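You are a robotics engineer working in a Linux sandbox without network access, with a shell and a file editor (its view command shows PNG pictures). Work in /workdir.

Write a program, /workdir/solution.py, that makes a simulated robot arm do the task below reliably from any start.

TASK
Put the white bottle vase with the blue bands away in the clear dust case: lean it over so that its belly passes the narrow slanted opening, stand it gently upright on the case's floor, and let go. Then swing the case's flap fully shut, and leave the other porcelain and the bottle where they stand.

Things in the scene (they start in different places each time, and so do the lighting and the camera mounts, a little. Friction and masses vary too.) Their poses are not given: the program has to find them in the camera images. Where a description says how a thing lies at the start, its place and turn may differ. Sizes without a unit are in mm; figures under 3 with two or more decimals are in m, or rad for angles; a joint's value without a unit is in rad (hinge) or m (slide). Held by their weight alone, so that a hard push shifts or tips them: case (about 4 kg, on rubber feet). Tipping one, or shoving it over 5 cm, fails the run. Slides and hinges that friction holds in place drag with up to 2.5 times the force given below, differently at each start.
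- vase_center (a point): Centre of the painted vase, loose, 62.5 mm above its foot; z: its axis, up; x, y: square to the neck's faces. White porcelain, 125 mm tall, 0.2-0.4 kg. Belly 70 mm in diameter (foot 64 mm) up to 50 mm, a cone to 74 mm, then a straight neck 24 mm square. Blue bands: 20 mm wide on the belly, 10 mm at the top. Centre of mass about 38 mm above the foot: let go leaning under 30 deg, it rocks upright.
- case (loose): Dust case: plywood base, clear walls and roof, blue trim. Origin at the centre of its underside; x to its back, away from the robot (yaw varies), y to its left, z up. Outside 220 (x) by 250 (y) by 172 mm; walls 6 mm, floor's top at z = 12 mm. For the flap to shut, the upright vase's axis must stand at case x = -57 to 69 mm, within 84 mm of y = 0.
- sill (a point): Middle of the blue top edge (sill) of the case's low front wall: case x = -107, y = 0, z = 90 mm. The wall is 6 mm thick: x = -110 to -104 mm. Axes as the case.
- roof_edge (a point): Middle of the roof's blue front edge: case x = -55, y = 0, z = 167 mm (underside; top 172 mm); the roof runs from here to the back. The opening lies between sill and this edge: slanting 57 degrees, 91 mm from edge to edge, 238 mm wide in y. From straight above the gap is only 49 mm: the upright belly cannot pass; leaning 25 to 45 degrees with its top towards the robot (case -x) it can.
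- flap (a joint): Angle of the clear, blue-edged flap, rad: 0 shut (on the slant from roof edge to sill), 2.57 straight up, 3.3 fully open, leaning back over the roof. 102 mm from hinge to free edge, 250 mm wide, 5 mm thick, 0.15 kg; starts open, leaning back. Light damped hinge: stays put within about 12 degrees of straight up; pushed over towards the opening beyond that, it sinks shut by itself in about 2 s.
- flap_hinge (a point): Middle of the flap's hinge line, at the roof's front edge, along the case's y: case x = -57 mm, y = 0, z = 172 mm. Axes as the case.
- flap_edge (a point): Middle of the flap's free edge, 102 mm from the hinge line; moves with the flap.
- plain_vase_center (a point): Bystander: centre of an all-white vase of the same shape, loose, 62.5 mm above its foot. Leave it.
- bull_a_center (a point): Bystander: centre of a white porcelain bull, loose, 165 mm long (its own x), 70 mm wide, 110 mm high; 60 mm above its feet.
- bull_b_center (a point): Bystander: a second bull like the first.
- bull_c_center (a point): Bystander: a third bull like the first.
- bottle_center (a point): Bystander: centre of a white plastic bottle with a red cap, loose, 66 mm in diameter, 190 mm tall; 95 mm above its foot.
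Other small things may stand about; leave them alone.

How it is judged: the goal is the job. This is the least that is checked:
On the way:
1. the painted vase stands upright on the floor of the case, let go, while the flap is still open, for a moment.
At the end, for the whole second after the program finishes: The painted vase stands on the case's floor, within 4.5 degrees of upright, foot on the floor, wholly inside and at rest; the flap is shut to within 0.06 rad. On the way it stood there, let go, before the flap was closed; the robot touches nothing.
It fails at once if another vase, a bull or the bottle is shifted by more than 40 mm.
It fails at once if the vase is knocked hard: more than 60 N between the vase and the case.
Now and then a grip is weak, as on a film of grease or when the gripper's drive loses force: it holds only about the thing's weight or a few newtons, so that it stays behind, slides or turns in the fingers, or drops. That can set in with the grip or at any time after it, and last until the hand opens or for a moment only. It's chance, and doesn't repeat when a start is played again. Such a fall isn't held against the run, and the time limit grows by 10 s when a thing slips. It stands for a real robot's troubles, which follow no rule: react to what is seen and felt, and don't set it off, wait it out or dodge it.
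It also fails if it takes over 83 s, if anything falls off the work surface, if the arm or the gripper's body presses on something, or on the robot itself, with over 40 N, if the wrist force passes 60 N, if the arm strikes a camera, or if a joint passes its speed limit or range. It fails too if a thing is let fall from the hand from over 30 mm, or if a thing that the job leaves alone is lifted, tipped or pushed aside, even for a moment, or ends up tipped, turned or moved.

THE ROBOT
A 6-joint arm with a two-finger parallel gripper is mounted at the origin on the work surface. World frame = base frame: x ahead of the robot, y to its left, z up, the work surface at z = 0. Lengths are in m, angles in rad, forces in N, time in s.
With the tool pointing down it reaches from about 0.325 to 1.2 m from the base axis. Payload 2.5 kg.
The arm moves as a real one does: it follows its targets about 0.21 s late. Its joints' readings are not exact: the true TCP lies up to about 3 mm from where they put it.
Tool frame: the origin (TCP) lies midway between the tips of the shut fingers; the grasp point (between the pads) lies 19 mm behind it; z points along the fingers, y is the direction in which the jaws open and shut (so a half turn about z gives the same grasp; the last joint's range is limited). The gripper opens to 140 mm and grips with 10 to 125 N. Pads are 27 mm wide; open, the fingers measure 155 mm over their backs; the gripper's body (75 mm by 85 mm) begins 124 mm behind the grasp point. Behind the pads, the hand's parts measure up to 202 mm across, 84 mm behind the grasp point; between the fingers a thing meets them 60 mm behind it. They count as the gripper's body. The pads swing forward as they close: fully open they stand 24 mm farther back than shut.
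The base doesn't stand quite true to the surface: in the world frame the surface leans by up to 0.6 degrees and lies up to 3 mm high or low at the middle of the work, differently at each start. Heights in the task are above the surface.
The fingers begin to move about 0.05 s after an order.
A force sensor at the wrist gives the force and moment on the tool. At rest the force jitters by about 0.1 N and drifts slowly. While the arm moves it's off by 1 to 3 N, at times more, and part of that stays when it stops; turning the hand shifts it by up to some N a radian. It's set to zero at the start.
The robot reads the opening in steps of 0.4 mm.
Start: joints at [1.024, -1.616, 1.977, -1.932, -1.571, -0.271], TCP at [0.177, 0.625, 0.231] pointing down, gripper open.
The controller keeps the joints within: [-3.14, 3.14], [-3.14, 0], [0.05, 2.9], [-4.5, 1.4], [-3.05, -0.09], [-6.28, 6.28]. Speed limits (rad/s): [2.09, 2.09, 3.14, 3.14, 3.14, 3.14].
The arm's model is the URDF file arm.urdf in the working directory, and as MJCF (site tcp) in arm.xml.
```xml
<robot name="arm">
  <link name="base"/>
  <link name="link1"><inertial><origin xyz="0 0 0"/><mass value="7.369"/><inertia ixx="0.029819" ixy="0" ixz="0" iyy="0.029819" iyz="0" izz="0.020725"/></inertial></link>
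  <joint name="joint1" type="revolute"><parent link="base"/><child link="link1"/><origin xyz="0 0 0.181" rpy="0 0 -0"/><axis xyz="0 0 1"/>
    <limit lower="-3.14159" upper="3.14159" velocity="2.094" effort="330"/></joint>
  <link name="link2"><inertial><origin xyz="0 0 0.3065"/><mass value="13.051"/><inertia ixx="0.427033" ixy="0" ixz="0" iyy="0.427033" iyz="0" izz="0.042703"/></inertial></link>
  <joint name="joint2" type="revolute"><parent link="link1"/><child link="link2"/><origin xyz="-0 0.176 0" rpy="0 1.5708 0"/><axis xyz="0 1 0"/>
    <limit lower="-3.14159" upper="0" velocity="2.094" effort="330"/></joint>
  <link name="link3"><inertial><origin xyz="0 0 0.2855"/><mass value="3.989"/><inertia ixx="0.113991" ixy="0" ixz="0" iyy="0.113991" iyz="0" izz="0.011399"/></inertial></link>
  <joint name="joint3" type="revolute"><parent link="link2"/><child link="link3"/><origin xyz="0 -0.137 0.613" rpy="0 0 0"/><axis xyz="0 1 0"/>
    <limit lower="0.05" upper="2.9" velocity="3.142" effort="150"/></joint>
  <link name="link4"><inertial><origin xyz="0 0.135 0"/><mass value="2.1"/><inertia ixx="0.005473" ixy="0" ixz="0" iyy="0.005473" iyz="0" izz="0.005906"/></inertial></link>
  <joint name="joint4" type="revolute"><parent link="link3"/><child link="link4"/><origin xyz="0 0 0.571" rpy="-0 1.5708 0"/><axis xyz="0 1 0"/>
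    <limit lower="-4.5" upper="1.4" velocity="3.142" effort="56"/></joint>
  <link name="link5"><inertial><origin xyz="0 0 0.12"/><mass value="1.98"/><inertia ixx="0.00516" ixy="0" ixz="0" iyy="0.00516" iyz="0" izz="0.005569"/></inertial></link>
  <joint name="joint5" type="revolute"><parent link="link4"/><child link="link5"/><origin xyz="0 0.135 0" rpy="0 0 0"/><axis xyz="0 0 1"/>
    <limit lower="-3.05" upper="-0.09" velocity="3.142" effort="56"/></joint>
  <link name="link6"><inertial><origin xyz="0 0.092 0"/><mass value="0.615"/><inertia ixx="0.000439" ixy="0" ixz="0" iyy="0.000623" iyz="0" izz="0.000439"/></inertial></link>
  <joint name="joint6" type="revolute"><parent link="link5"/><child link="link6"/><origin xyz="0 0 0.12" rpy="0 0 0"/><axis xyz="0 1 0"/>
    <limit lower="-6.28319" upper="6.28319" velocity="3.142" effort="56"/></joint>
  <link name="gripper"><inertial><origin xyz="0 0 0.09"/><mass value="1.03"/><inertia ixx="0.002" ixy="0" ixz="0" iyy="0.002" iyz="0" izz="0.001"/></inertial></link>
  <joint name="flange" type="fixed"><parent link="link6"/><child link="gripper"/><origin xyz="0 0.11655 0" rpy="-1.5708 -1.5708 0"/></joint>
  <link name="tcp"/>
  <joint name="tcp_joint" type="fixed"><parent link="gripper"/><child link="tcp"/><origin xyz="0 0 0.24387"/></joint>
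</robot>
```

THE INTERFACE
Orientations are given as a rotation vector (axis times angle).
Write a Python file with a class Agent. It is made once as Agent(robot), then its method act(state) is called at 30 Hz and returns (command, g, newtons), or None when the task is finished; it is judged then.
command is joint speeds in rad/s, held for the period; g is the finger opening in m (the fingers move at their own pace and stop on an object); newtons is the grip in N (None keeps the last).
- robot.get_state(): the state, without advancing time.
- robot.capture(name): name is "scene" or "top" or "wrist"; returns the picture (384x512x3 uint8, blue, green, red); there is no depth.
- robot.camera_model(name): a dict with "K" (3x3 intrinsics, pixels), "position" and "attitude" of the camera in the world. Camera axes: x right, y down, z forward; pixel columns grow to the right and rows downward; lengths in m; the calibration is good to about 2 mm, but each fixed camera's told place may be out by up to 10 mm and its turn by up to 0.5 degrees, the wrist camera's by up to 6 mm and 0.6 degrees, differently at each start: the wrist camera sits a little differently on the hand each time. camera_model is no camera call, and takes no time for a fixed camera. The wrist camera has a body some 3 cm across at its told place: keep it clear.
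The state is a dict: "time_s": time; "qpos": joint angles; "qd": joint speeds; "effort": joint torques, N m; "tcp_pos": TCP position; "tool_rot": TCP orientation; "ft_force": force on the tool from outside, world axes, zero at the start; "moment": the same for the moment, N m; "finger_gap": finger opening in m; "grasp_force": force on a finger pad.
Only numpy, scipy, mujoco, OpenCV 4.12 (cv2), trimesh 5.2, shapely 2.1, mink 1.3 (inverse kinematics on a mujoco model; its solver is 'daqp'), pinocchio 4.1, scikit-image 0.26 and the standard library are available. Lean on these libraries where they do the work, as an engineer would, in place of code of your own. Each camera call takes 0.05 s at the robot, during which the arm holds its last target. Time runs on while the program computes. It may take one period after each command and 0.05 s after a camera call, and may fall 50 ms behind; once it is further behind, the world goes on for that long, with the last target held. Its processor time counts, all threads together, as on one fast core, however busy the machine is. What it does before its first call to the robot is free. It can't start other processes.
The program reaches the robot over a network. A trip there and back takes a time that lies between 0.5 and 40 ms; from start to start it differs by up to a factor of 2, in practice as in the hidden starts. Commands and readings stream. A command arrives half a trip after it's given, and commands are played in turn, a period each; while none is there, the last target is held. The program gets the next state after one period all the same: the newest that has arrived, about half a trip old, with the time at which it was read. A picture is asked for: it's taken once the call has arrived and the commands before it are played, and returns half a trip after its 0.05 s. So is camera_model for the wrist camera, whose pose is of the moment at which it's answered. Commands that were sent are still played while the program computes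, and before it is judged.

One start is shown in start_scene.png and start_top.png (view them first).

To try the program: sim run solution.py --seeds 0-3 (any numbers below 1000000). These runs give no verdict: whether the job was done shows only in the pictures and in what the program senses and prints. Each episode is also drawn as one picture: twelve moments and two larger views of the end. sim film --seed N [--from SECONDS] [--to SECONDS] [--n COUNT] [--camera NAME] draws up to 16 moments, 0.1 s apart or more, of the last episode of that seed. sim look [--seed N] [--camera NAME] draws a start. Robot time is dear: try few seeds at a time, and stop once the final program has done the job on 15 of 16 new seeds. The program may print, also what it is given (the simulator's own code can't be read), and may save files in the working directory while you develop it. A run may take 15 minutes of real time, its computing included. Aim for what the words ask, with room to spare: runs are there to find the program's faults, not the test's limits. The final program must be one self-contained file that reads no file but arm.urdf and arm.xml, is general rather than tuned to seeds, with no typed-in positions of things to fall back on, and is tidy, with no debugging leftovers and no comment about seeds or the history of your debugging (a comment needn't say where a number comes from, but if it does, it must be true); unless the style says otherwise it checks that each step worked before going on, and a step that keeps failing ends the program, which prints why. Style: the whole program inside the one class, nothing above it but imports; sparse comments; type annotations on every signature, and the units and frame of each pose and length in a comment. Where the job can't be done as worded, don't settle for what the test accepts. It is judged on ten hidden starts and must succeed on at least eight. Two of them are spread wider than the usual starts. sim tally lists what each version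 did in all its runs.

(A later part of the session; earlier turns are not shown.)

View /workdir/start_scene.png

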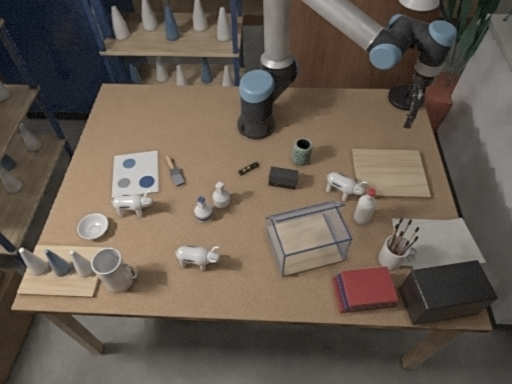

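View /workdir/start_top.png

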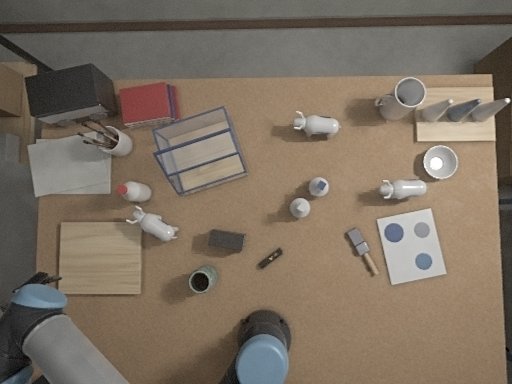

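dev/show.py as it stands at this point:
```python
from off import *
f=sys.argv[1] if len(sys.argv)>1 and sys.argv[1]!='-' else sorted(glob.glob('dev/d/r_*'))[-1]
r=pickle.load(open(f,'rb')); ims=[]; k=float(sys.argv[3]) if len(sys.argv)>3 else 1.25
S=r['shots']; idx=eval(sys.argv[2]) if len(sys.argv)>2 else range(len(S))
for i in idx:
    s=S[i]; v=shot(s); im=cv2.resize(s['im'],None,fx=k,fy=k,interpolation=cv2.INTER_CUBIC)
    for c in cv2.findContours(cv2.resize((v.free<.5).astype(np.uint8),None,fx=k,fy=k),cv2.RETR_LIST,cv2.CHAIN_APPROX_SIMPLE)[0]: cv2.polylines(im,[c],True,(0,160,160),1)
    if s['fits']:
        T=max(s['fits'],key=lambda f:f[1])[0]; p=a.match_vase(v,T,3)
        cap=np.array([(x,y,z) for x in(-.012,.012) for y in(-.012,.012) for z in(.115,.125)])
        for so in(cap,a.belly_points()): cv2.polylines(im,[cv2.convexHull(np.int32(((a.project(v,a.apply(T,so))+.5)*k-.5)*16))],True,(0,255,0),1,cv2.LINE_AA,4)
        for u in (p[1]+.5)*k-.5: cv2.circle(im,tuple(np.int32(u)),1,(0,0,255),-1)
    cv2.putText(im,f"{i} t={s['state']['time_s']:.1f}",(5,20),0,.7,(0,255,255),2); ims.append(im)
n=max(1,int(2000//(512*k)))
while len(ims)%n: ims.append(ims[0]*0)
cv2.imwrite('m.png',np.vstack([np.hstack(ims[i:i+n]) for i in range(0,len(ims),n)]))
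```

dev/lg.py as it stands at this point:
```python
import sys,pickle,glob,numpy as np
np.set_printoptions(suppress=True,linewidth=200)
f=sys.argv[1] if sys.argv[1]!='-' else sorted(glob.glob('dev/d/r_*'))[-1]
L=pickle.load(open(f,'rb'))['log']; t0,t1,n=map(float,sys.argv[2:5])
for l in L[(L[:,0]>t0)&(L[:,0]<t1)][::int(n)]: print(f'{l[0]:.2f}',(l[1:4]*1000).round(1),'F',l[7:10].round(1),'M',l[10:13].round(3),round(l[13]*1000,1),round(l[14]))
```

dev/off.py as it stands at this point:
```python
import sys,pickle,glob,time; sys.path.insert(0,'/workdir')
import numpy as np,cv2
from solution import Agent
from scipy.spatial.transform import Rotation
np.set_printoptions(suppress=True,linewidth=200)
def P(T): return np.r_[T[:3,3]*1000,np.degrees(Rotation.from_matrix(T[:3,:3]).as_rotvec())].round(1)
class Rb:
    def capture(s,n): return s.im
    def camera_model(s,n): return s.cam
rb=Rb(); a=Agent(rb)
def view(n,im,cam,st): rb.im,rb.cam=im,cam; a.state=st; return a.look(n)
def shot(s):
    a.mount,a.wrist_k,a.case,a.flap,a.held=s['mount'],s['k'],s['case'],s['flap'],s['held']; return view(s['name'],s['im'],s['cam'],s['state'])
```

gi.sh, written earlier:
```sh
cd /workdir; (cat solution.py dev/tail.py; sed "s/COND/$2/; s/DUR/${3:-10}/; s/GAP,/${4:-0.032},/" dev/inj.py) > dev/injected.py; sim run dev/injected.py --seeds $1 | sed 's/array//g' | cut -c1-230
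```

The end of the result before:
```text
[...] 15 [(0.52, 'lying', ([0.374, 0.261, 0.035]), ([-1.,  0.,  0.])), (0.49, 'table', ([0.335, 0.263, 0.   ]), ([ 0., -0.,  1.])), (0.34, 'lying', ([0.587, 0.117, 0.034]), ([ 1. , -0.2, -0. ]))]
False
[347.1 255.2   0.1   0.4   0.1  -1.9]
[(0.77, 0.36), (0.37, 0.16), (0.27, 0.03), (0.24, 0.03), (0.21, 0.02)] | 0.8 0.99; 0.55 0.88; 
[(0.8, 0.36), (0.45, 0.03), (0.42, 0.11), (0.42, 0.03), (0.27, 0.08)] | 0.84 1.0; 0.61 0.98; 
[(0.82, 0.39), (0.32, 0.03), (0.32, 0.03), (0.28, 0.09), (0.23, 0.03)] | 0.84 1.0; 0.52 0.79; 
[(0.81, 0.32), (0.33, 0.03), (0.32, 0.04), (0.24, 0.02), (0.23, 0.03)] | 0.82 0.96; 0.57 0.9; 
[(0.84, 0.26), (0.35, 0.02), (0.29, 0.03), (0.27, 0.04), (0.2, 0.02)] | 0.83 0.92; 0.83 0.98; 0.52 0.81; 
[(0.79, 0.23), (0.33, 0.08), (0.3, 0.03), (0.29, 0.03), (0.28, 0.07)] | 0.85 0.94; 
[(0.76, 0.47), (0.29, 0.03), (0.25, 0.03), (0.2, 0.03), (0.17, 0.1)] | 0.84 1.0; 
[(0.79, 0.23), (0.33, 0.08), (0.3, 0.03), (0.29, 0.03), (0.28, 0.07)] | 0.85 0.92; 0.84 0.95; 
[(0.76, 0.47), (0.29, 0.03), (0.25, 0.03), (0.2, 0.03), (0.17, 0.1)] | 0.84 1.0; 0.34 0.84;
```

```bash
cd /workdir; sh dev/gi.sh 7 'x>-0.125 and abs(y)<.06'; sh dev/gi.sh 8 'z<0.14 and abs(y)<.06 and x>-0.1'
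```

```text
seed 7: ran (80.84 s, 2.8 s of it while the program computed)
  peaks (forces smoothed over 0.04 s; joint_speed as a share of its limit): {'wrist_N': 51.73, 'joint_speed': 0.49}
  printed:
      7.5 case True [705.2 109.3   2.1   0.4   0.   -3.6] d [ 2.2  0.4  2.1  0.4  0.1 -0.1] flap 3.295 [0.9 0.4 2.8 0.2 0.  0. ]
      9.7 vase (0.05, False) ('table', ([-148.3, -400.4,    0. ,   -0.1,   -0.1,   25. ]), ([-0.3,  7.1, -0.4])) [1.0, 1.0, 1.0]
     14.5 hold 0.25 [-0.   0.5 -0.7 -0.   0.2  1.3] [0.96] gap 0.021777 59.6
     15.7 hold 0.04 [-0.2  0.4 -0.9 -0.   0.3  2. ] [0.95] gap 0.021777 59.1
     15.7 way [-103.    0.  160.    0.  -21.    0.]
     19.6 INJECT [-0.123 -0.     0.157]
     20.3 guard [-117.6   -0.   157.6    0.   -13.9   -0. ] [-0.4 -0.8  0.3] 0.0 0
     23.6 vase (0.05, False) None [0.17, 0.23, 0.0]
     23.6 vase (0.2, True) None [0.17, 0.23, 0.0, 0.08, 0.1, 0.06, 0.33, 0.08, 0.35, 0.37, 0.39, 0.11, 0.14, 0.2, 0.12, 0.14, 0.15, 0.13]
     25.9 vase (0.4,) ('lying', ([-238.1,   19.8,   27. ,  -68. ,  -58.8,   53.6]), ([-119.1,   28.3, -130.3])) [0.92, 0.93, 0.99, 0.28, 0.3, 0.3, 0.06, 0.03, 0.0, 0.07, 0.01, 0.07, 0.14, 0.15, 0.09]
     27.6 vase (0.05, False) None [0.21, 0.28, 0.32]
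     27.6 vase (0.2, True) ('lying', ([-238.9,   18.4,   29.7,  -71.6,  -57.5,   53.4]), ([-0.9, -1.4,  2.8])) [0.21, 0.28, 0.32, 0.67, 0.85, 0.75, 0.21, 0.28, 0.32, 0.25, 0.2, 0.24, 0.83, 0.57, 0.73, 0.2, 0.33, 0.28]
     32.7 guard [-346.3   53.1   68.2   24.3  158.6   -4.1] [-2.7  3.1 10.3] 0.049980000000000004 5
     37.5 vase (0.05, False) None [0.31, 0.34, 0.35]
     37.5 vase (0.2, True) ('lying', ([-230.2,   12.7,   35.3,  -76.4,  -56.3,   51.2]), ([ 8.3, -6.2,  5.5])) [0.31, 0.34, 0.35, 0.94, 0.95, 0.95, 0.31, 0.34, 0.35, 0.82, 0.89, 0.89, 0.26, 0.27, 0.28, 0.93, 0.89, 0.88]
     42.4 guard [-350.6   58.8   72.1   26.   142.2   -7.7] [-3.   1.8  7.3] 0.049980000000000004 4
     47.1 vase (0.05, False) None [0.36, 0.37, 0.28]
     47.1 vase (0.2, True) ('lying', ([-230.5,   12.9,   31.5,  -75.2,  -53.8,   53.5]), ([-0.3,  0.2, -3.8])) [0.36, 0.37, 0.28, 0.97, 0.93, 0.99, 0.36, 0.37, 0.28, 0.26, 0.27, 0.26, 0.92, 0.85, 0.97, 0.93, 0.83, 0.94]
     52.1 guard [-348.7   57.5   72.    26.5  144.7   -6.5] [-2.2  1.1  4.8] 0.049980000000000004 3
     56.7 vase (0.05, False) None [0.33, 0.34, 0.29]
     56.7 vase (0.2, True) ('lying', ([-230.4,   12.9,   32.5,  -75.1,  -54.5,   52.6]), ([ 0.1, -0. ,  1. ])) [0.33, 0.34, 0.29, 0.97, 0.93, 0.99, 0.33, 0.34, 0.29, 0.29, 0.24, 0.22, 0.96, 0.96, 0.97, 0.93, 0.92, 0.91]
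     61.6 guard [-348.6   57.9   72.1   26.6  144.2   -6.5] [-2.2  1.5  5.8] 0.049980000000000004 3
     66.2 vase (0.05, False) None [0.34, 0.36, 0.23]
     66.2 vase (0.2, True) ('lying', ([-230.4,   12.7,   32.4,  -74.8,  -54.6,   52.2]), ([ 0. , -0.2, -0.1])) [0.34, 0.36, 0.23, 0.92, 0.97, 0.97, 0.34, 0.36, 0.23, 0.3, 0.29, 0.31, 0.6, 0.6, 0.85, 0.93, 0.9, 0.88]
     71.2 guard [-348.5   57.8   72.1   26.7  144.3   -6.5] [-2.3  1.6  5.5] 0.049980000000000004 3
     75.9 vase (0.05, False) None [0.36, 0.36, 0.27]
     75.9 vase (0.2, True) ('lying', ([-230.4,   13.3,   33.3,  -18.4,  -87. ,  -12.8]), ([0. , 0.6, 0.9])) [0.36, 0.36, 0.27, 0.97, 0.97, 0.95, 0.36, 0.36, 0.27, 0.21, 0.29, 0.29, 0.63, 0.63, 0.86, 0.93, 0.8, 0.95]
    Stopped at 79.5 s: the arm has no clear path
     79.5 end cpu 6.3 /workdir/dev/d/r_1799227356835351201.pkl
seed 7 drawn, picture: /workdir/pics/film_14_7.png
1 run
seed 8: ran (77.44 s, 1.47 s of it while the program computed)
  peaks (forces smoothed over 0.04 s; joint_speed as a share of its limit): {'wrist_N': 10.71, 'joint_speed': 0.51}
  printed:
      7.1 case True [602.  289.1  -1.9   0.1   0.2  15.2] d [ 2.2  0.5 -1.9  0.1  0.2 -0.2] flap 3.303 [ 0.9 -0.1  2.1  0.2  0.  -0.1]
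      9.3 vase (0.05, False) ('table', ([-170.7, -375.3,   -0. ,   -0.2,    0. ,   16.6]), ([-2. ,  9. , -2.1])) [1.0, 1.0, 0.62]
     14.1 hold 0.47 [-1.4  0.9  1.6  0.   0.5  0.1] [0.94] gap 0.021777 59.2
     15.3 hold 0.17 [-1.4  0.9  2.2  0.   0.5  0.3] [0.94] gap 0.021777 58.9
     15.3 way [-103.3   -4.2  160.2   -6.9  -20.9   -7.3]
     20.5 hold 0.43 [-1.3  0.8  0.6 -0.1  0.4 -0.4] [0.82] gap 0.021777 58.8
     20.5 case True  d [ 0.4  0.1  0.2  0.   0.  -0.2] flap 3.311 
     21.7 INJECT [-0.09  -0.004  0.139]
     22.4 guard [-85.6  -4.6 134.1  -7.4 -28.5  -6.9] [-0.3  1.6 -1.7] 0.0 0
     25.9 vase (0.05, False) None []
     25.9 vase (0.2, True) ('perched', ([-87.8, -36.8,  87.5,   1.8,   9.6,  41.3]), ([  6.1, -31.7, -46.6])) [0.38, 0.41, 0.23, 0.13, 0.13, 0.15, 0.68, 0.66, 0.64, 0.17, 0.12, 0.15, 0.38, 0.26, 0.36]
     30.1 way [-103.   40.  160.    0.  -21.    0.]
     33.5 hold 3.63 [-12.3   1.9   3.7   0.1  10.5  -0.1] [0.42, 0.2, 0.42, 0.52, 0.24, 0.19, 0.45, 0.48, 0.25, 0.23, 0.39, 0.49, 0.09] gap 0.028203 58.7
     33.5 case True  d [-0.5  0.3  0.   0.   0.   0.1] flap 3.314 
     35.8 hold inf [-12.3   1.9   3.7   0.1  10.5  -0.1] [0.49, 0.31, 0.49, 0.07, 0.1, 0.41, 0.39, 0.06, 0.06, 0.41, 0.35, 0.09, 0.07] gap 0.028203 58.8
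     41.9 guard [-169.8 -375.9    8.1    0.     0.     0.1] [-0.3  2.   0.6] 0.028203 59
     46.0 vase (0.05, False) ('table', ([-161.9, -375.1,   -0.1,   -0.3,    0.1,   42.1]), ([ 7.3,  2.9, -8.2])) [0.7, 1.0, 1.0]
     51.1 hold 0.3 [-0.9  1.2  0.4  0.1  0.2  0.4] [0.9] gap 0.021777 59.3
     52.3 hold 0.05 [-1.1  1.3  0.5  0.2  0.3  1.1] [0.9] gap 0.021777 58.8
     52.3 way [-103.   40.  160.    0.  -21.    0.]
     57.6 hold 0.12 [-1.5  0.9  0.2 -0.1  0.4  1.1] [0.81] gap 0.021777 58.7
     57.6 case True  d [ 0.1  0.  -0.2  0.   0.  -0. ] flap 3.309 
     65.1 guard [-49.2  40.   13.9   0.    0.    0. ] [-0.3  1.7 -1.1] 0.021777 60
     68.3 vase (0.05, False) ('stowed', ([-54.2,  38.9,  11.9,  -0. ,   0.1,  87.6]), ([-4.5, -2.3, -2. ])) [0.93, 0.93, 0.93]
     76.0 flap 0.0
     76.0 end cpu 3.9 /workdir/dev/d/r_1799227501347449543.pkl
seed 8 drawn, picture: /workdir/pics/film_15_8.png
1 run
```

```bash
cd /workdir; python3 dev/show.py dev/d/r_1799227356835351201.pkl '[10,11,12,13,14,15]' 1.3; cp m.png m2.png; python3 dev/show.py dev/d/r_1799227501347449543.pkl '[10,11,12,13,14,19]' 1.3; python3 dev/lg.py dev/d/r_1799227356835351201.pkl 31.3 33 2; python3 dev/lg.py dev/d/r_1799227501347449543.pkl 63.6 66.2 3
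```

View /workdir/m2.png

View /workdir/m.png

```text
31.33 [352.9 186.3  94.6] F [-1.   0.2 -0. ] M [ 0.276  0.769 -0.003] 50.0 0
31.45 [352.9 186.3  94.6] F [-1.   0.3 -0.2] M [0.285 0.767 0.   ] 50.0 0
31.52 [352.9 186.3  94.6] F [-0.9  0.2 -0.1] M [ 0.284  0.767 -0.004] 50.0 0
31.58 [352.9 186.3  94.5] F [-1.1  0.3 -0.2] M [ 0.272  0.771 -0.001] 50.0 0
31.65 [353.  186.3  94.4] F [-1.   0.2  0. ] M [ 0.278  0.767 -0.004] 50.0 0
31.72 [353.1 186.2  94.1] F [-1.1  0.2  0.2] M [ 0.279  0.772 -0.005] 50.0 0
31.78 [353.4 186.1  93.2] F [-1.2  0.4  0.1] M [ 0.284  0.772 -0.001] 50.0 0
31.85 [354.  185.9  91.5] F [-1.4  0.4 -0. ] M [ 0.281  0.778 -0.01 ] 50.0 0
31.92 [354.9 185.6  89. ] F [-1.3  0.4  0. ] M [ 0.272  0.778 -0.002] 50.0 0
31.98 [355.9 185.3  85.8] F [-1.4  0.5 -0.4] M [ 0.274  0.775 -0.002] 50.0 0
32.05 [357.2 184.8  82.1] F [-1.3  0.5  0.2] M [ 0.283  0.772 -0.003] 50.0 0
32.12 [358.5 184.3  78.1] F [-1.3  0.3  0.2] M [ 0.285  0.77  -0.01 ] 50.0 0
32.18 [359.8 183.9  74. ] F [-1.4  0.6 -0.5] M [ 0.284  0.768 -0.006] 50.0 0
32.25 [361.9 183.5  70.5] F [-5.6  5.8 31.7] M [ 0.019 -0.784  0.221] 50.0 16
32.32 [366.1 183.5  69.1] F [-3.7 12.4 55.6] M [ 0.739 -3.63   0.942] 50.0 28
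32.38 [367.6 183.7  69. ] F [-1.8 10.7 41. ] M [ 1.237 -2.754  0.93 ] 50.0 20
32.45 [366.1 183.7  69.5] F [-2.8  6.8 24.4] M [ 0.842 -0.967  0.488] 50.0 12
32.52 [364.6 183.6  70.1] F [-3.4  4.7 15.5] M [ 0.671 -0.098  0.271] 50.0 8
32.58 [363.7 183.6  70.5] F [-3.   3.6 12. ] M [0.609 0.205 0.2  ] 50.0 6
32.65 [363.2 183.7  70.9] F [-2.7  3.4 11. ] M [0.565 0.304 0.166] 50.0 5
32.72 [363.  183.7  71.1] F [-2.7  3.1 10.3] M [0.532 0.35  0.148] 50.0 5
32.78 [362.9 183.7  71.2] F [-2.6  2.6  9.9] M [0.504 0.371 0.131] 50.0 5
32.85 [362.8 183.7  71.3] F [-2.5  2.6  9.6] M [0.482 0.397 0.127] 50.0 5
32.92 [362.7 183.7  71.3] F [-2.5  2.5  8.8] M [0.484 0.436 0.117] 50.0 4
32.98 [362.5 183.7  71.5] F [-1.8  2.1  5.6] M [0.415 0.571 0.075] 50.0 3
63.63 [540.6 313.  101.9] F [-0.5  1.3 -3.5] M [-0.362  1.416 -0.02 ] 21.8 59
63.73 [540.6 313.  101.9] F [-0.7  1.3 -3.5] M [-0.362  1.414 -0.015] 21.8 59
63.83 [540.6 313.  101.9] F [-0.5  1.3 -3.5] M [-0.359  1.411 -0.016] 21.8 59
63.93 [540.6 313.  101.9] F [-0.5  1.2 -3.6] M [-0.359  1.409 -0.014] 21.8 59
64.03 [540.6 313.  101.7] F [-0.5  1.4 -3.5] M [-0.357  1.41  -0.017] 21.8 59
64.13 [540.6 313.  101.4] F [-0.5  1.5 -3.4] M [-0.354  1.405 -0.015] 21.8 59
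64.23 [540.6 313.  100.9] F [-0.6  1.2 -3.5] M [-0.358  1.411 -0.015] 21.8 59
64.33 [540.6 313.  100.3] F [-0.5  1.2 -3.5] M [-0.359  1.417 -0.015] 21.8 59
64.43 [540.6 313.   99.7] F [-0.7  1.4 -3.6] M [-0.361  1.409 -0.013] 21.8 59
64.53 [540.6 313.   99. ] F [-0.5  1.3 -3.5] M [-0.364  1.408 -0.015] 21.8 59
64.63 [540.6 313.   98.3] F [-1.5  1.  -1.4] M [-0.337  1.309 -0.014] 21.8 59
64.73 [540.9 313.1  98.1] F [-2.5  0.9  4.3] M [-0.228  0.931 -0.011] 21.8 60
64.83 [540.9 313.1  98.1] F [-1.9  1.1  2. ] M [-0.262  1.062 -0.01 ] 21.8 60
64.93 [540.8 313.1  98.2] F [-1.   1.5 -0. ] M [-0.226  0.974 -0.011] 21.8 60
65.03 [540.7 313.1  98.2] F [-0.4  1.6 -0.8] M [-0.208  0.916 -0.003] 21.8 60
65.13 [540.7 313.   98.2] F [-0.4  1.6 -1.1] M [-0.199  0.904 -0.003] 21.8 60
65.23 [540.6 313.   98.2] F [-0.7  1.5 -0.5] M [-0.252  0.968 -0.015] 40.0 0
65.33 [540.7 313.   98.2] F [-0.5  1.5 -0.5] M [-0.241  0.972 -0.016] 50.0 0
65.43 [540.7 313.   98.2] F [-0.5  1.5 -0.5] M [-0.241  0.968 -0.02 ] 50.0 0
65.53 [540.5 313.   98.5] F [-0.5  1.4 -0.8] M [-0.244  0.981 -0.017] 50.0 0
65.63 [539.8 312.8 100. ] F [-0.2  1.4 -1. ] M [-0.246  0.962 -0.017] 50.0 0
65.73 [538.  312.3 103.9] F [-0.2  1.3 -1.4] M [-0.244  0.967 -0.019] 50.0 0
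65.83 [535.2 311.6 110.1] F [-0.8  1.8 -1.7] M [-0.25   0.97  -0.019] 50.0 0
65.93 [531.8 310.7 117.8] F [-0.5  1.5 -0.4] M [-0.241  0.97  -0.019] 50.0 0
66.03 [528.1 309.7 126.1] F [-0.9  1.8 -1.2] M [-0.246  0.969 -0.017] 50.0 0
66.13 [524.3 308.7 134.7] F [-0.5  1.1 -1.4] M [-0.249  0.965 -0.021] 50.0 0
```

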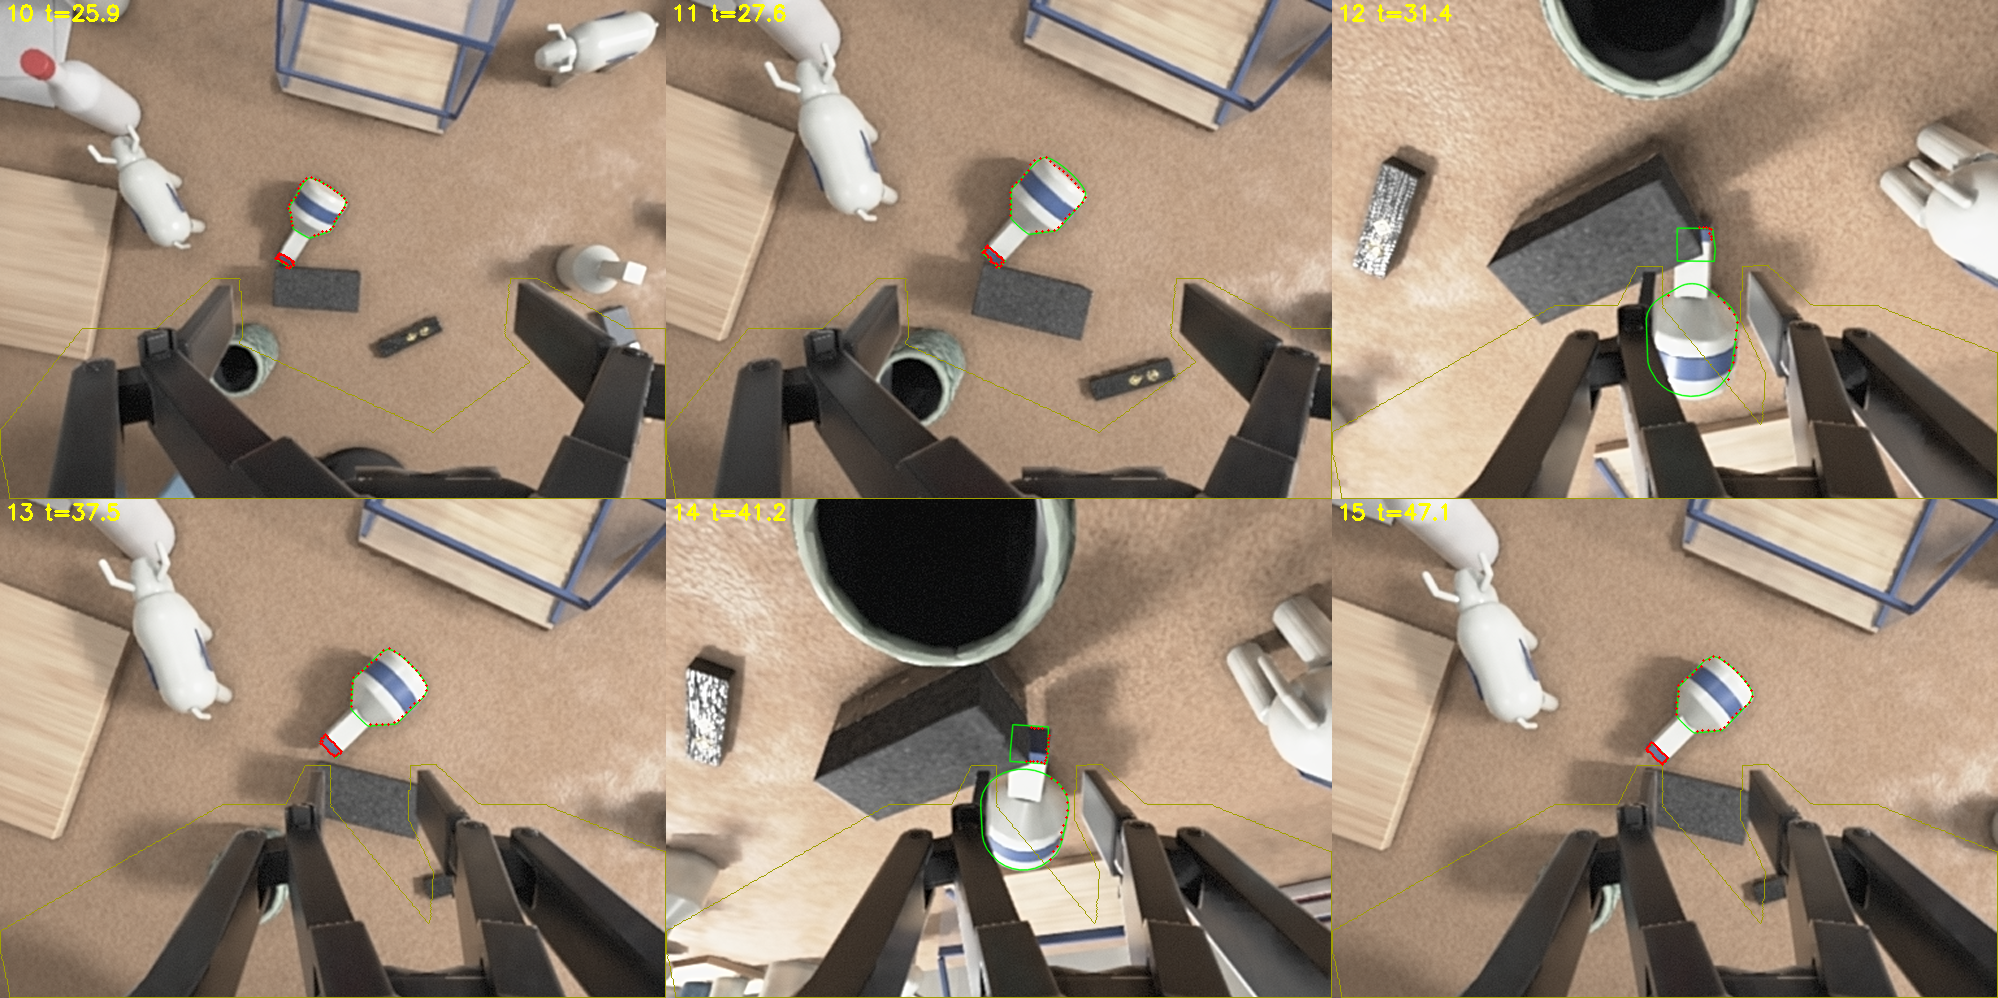

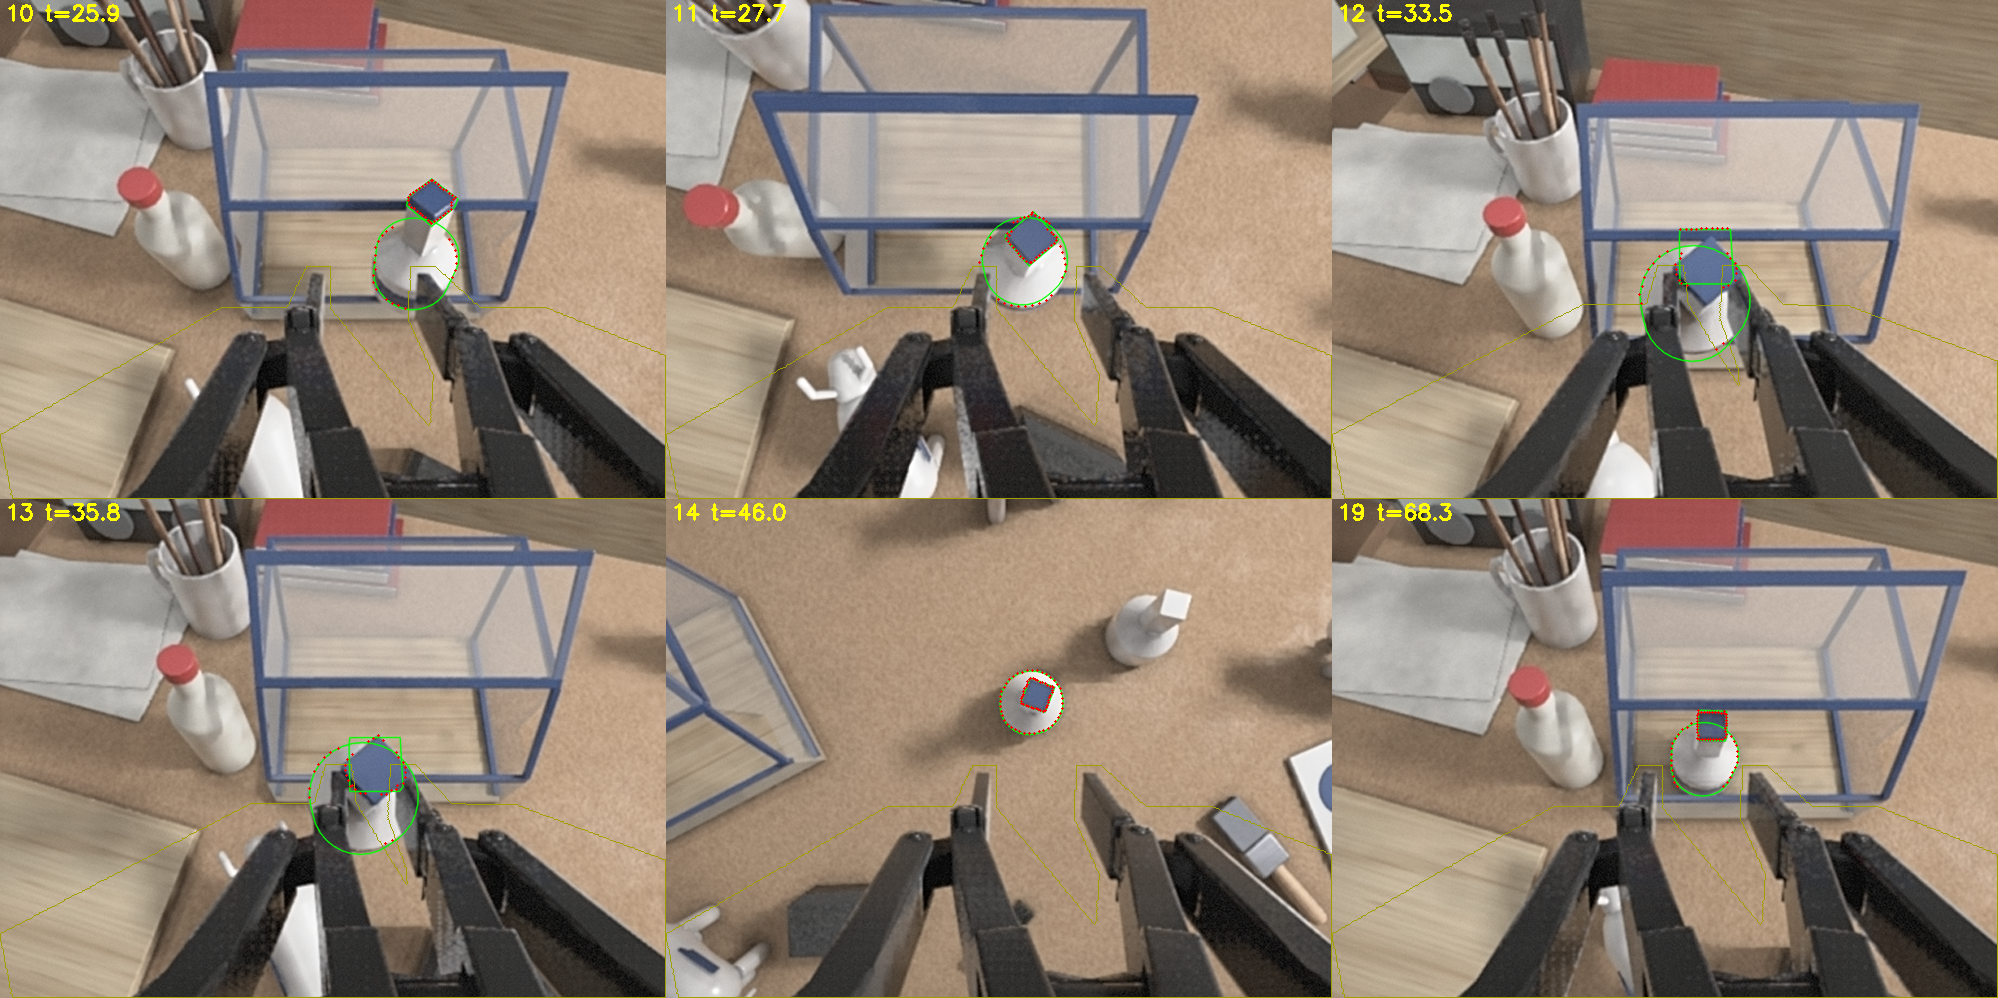

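```bash
cd /workdir; cat > dev/t9.py <<'E'
from off import *
import glob
for f in sorted(glob.glob('dev/d/r_*')):
    L=pickle.load(open(f,'rb'))['log']; h=(L[:,13]>.015)&(L[:,13]<.0235)
    m=h&np.roll(h,8)&np.roll(h,-4)&(L[:,14]<55); print(f[-12:],[(round(t,2),round(g)) for t,g in L[m][:,[0,14]].tolist()][:12])
E
python3 dev/t9.py; python3 dev/lg.py dev/d/r_1799227501347449543.pkl 57.6 63.8 4;  python3 dev/lg.py dev/d/r_1799227501347449543.pkl 52.1 52.3 2
```

```text
69190718.pkl []
67912375.pkl []
97164773.pkl []
98899028.pkl []
52860259.pkl [(13.64, 23), (13.72, 19), (13.76, 19), (13.79, 19), (13.82, 19), (13.86, 19), (13.89, 19), (13.93, 19), (13.96, 19), (13.99, 19), (14.03, 19), (14.06, 19)]
05581714.pkl []
57334580.pkl []
77043133.pkl []
75671121.pkl []
35351201.pkl []
47449543.pkl []
57.62 [459.5 290.8 236.7] F [-0.5  1.2 -4.1] M [-0.617  2.445 -0.008] 21.8 59
57.80 [459.5 290.8 236.7] F [-0.5  1.2 -4.1] M [-0.611  2.439 -0.01 ] 21.8 59
57.93 [459.5 290.8 236.7] F [-0.5  1.3 -4.2] M [-0.612  2.456 -0.001] 21.8 59
58.07 [459.5 290.8 236.4] F [-0.3  1.2 -3.7] M [-0.612  2.389 -0.02 ] 21.8 59
58.20 [459.3 290.7 233.9] F [-0.6  1.7 -4. ] M [-0.627  2.432 -0.016] 21.8 59
58.33 [460.5 291.  230.2] F [-0.5  1.  -4.5] M [-0.645  2.471 -0.008] 21.8 59
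58.47 [461.8 291.4 225.8] F [-0.3  2.  -4. ] M [-0.665  2.542 -0.013] 21.8 59
58.60 [462.8 291.6 221.1] F [-0.7  1.6 -4.2] M [-0.674  2.609 -0.012] 21.8 59
58.73 [464.  292.  216.2] F [-0.1  1.1 -4.1] M [-0.681  2.645 -0.009] 21.8 59
58.87 [465.4 292.4 211.1] F [-0.1  1.3 -4. ] M [-0.701  2.69  -0.013] 21.8 59
59.00 [466.9 292.8 205.8] F [ 0.1  1.2 -4.2] M [-0.711  2.74  -0.02 ] 21.8 59
59.13 [468.6 293.3 200.8] F [-0.3  1.2 -4.3] M [-0.723  2.774 -0.014] 21.8 59
59.27 [470.5 293.8 195.6] F [-0.5  1.3 -3.9] M [-0.734  2.821 -0.014] 21.8 59
59.40 [472.9 294.5 190.6] F [-1.1  1.  -4.8] M [-0.833  3.207 -0.012] 21.8 59
59.53 [475.7 295.3 185.4] F [-0.9  1.6 -4.5] M [-0.749  2.873 -0.012] 21.8 59
59.67 [478.9 296.1 179.9] F [-0.5  1.4 -4.4] M [-0.756  2.89  -0.016] 21.8 59
59.80 [482.2 297.  174.5] F [-0.8  1.7 -4.4] M [-0.754  2.889 -0.016] 21.8 59
59.93 [485.7 298.  169.2] F [-0.3  1.3 -4.2] M [-0.75   2.891 -0.013] 21.8 59
60.07 [489.4 299.  164.1] F [-0.2  1.3 -4.2] M [-0.746  2.858 -0.006] 21.8 59
60.20 [492.6 299.9 157.5] F [-0.3  1.  -4.4] M [-0.749  2.892 -0.008] 21.8 59
60.33 [496.4 300.9 150.7] F [-0.4  1.7 -4.9] M [-0.761  2.937 -0.013] 21.8 59
60.47 [501.4 302.3 147.9] F [-0.5  1.4 -4.7] M [-0.748  2.871 -0.007] 21.8 59
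60.60 [506.1 303.6 146.3] F [-0.5  1.5 -4.3] M [-0.725  2.8   -0.008] 21.8 59
60.73 [509.9 304.6 141.6] F [-0.6  1.4 -4.5] M [-0.727  2.798 -0.01 ] 21.8 59
60.87 [513.1 305.5 136.1] F [-0.1  1.2 -4.6] M [-0.726  2.78  -0.009] 21.8 59
61.00 [515.4 306.1 131.8] F [-0.1  1.5 -4.8] M [-0.709  2.732 -0.01 ] 21.8 59
61.13 [517.1 306.6 128.8] F [-0.6  1.6 -4. ] M [-0.688  2.658 -0.012] 21.8 59
61.27 [518.8 307.  126.1] F [-0.5  1.2 -4.2] M [-0.676  2.609 -0.01 ] 21.8 59
61.40 [520.7 307.6 123.7] F [-0.5  1.3 -3.7] M [-0.649  2.533 -0.009] 21.8 59
61.53 [522.7 308.1 121.3] F [-0.5  1.8 -4.1] M [-0.632  2.459 -0.014] 21.8 59
61.67 [524.7 308.7 119. ] F [-0.6  1.2 -3.9] M [-0.618  2.387 -0.008] 21.8 59
61.80 [526.7 309.2 116.7] F [-0.6  1.5 -3.9] M [-0.598  2.32  -0.013] 21.8 59
61.93 [528.4 309.7 114.7] F [-0.8  1.  -4.4] M [-0.581  2.243 -0.013] 21.8 59
62.07 [530.  310.1 112.9] F [-0.7  1.  -4.1] M [-0.559  2.164 -0.011] 21.8 59
62.20 [531.3 310.5 111.1] F [ 0.   1.8 -4. ] M [-0.539  2.079 -0.015] 21.8 59
62.33 [532.4 310.8 109.4] F [-1.3  1.8 -4.1] M [-0.514  1.995 -0.011] 21.8 59
62.47 [533.5 311.1 107.9] F [-0.5  1.3 -3.8] M [-0.494  1.901 -0.015] 21.8 59
62.60 [534.7 311.4 106.5] F [-0.4  1.4 -3.9] M [-0.464  1.807 -0.019] 21.8 59
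62.73 [535.9 311.7 105. ] F [-0.8  1.1 -4.1] M [-0.442  1.721 -0.007] 21.8 59
62.87 [537.4 312.1 103.7] F [-0.4  1.1 -3.9] M [-0.414  1.619 -0.019] 21.8 59
63.00 [538.9 312.5 102.8] F [-0.6  1.3 -3.4] M [-0.386  1.511 -0.014] 21.8 59
63.13 [540.  312.8 102.3] F [-0.2  1.6 -3.5] M [-0.364  1.418 -0.016] 21.8 59
63.27 [540.5 313.  102.1] F [-0.4  1.4 -3.6] M [-0.365  1.408 -0.016] 21.8 59
63.40 [540.5 313.  102. ] F [-0.7  1.3 -3.5] M [-0.359  1.409 -0.011] 21.8 59
63.53 [540.6 313.  101.9] F [-0.4  1.3 -3.5] M [-0.367  1.417 -0.018] 21.8 59
63.67 [540.6 313.  101.9] F [-0.5  1.4 -3.5] M [-0.36   1.412 -0.015] 21.8 59
52.12 [ 541.1 -117.7   98.3] F [-0.1  0.5 -3.5] M [-1.178  0.811 -0.001] 21.8 59
52.19 [ 541.1 -117.7   98.6] F [-0.1  0.1 -3.6] M [-1.185  0.806 -0.003] 21.8 59
52.26 [ 541.1 -117.7   98.7] F [-0.2  0.2 -3.6] M [-1.177  0.821  0.001] 21.8 59
```

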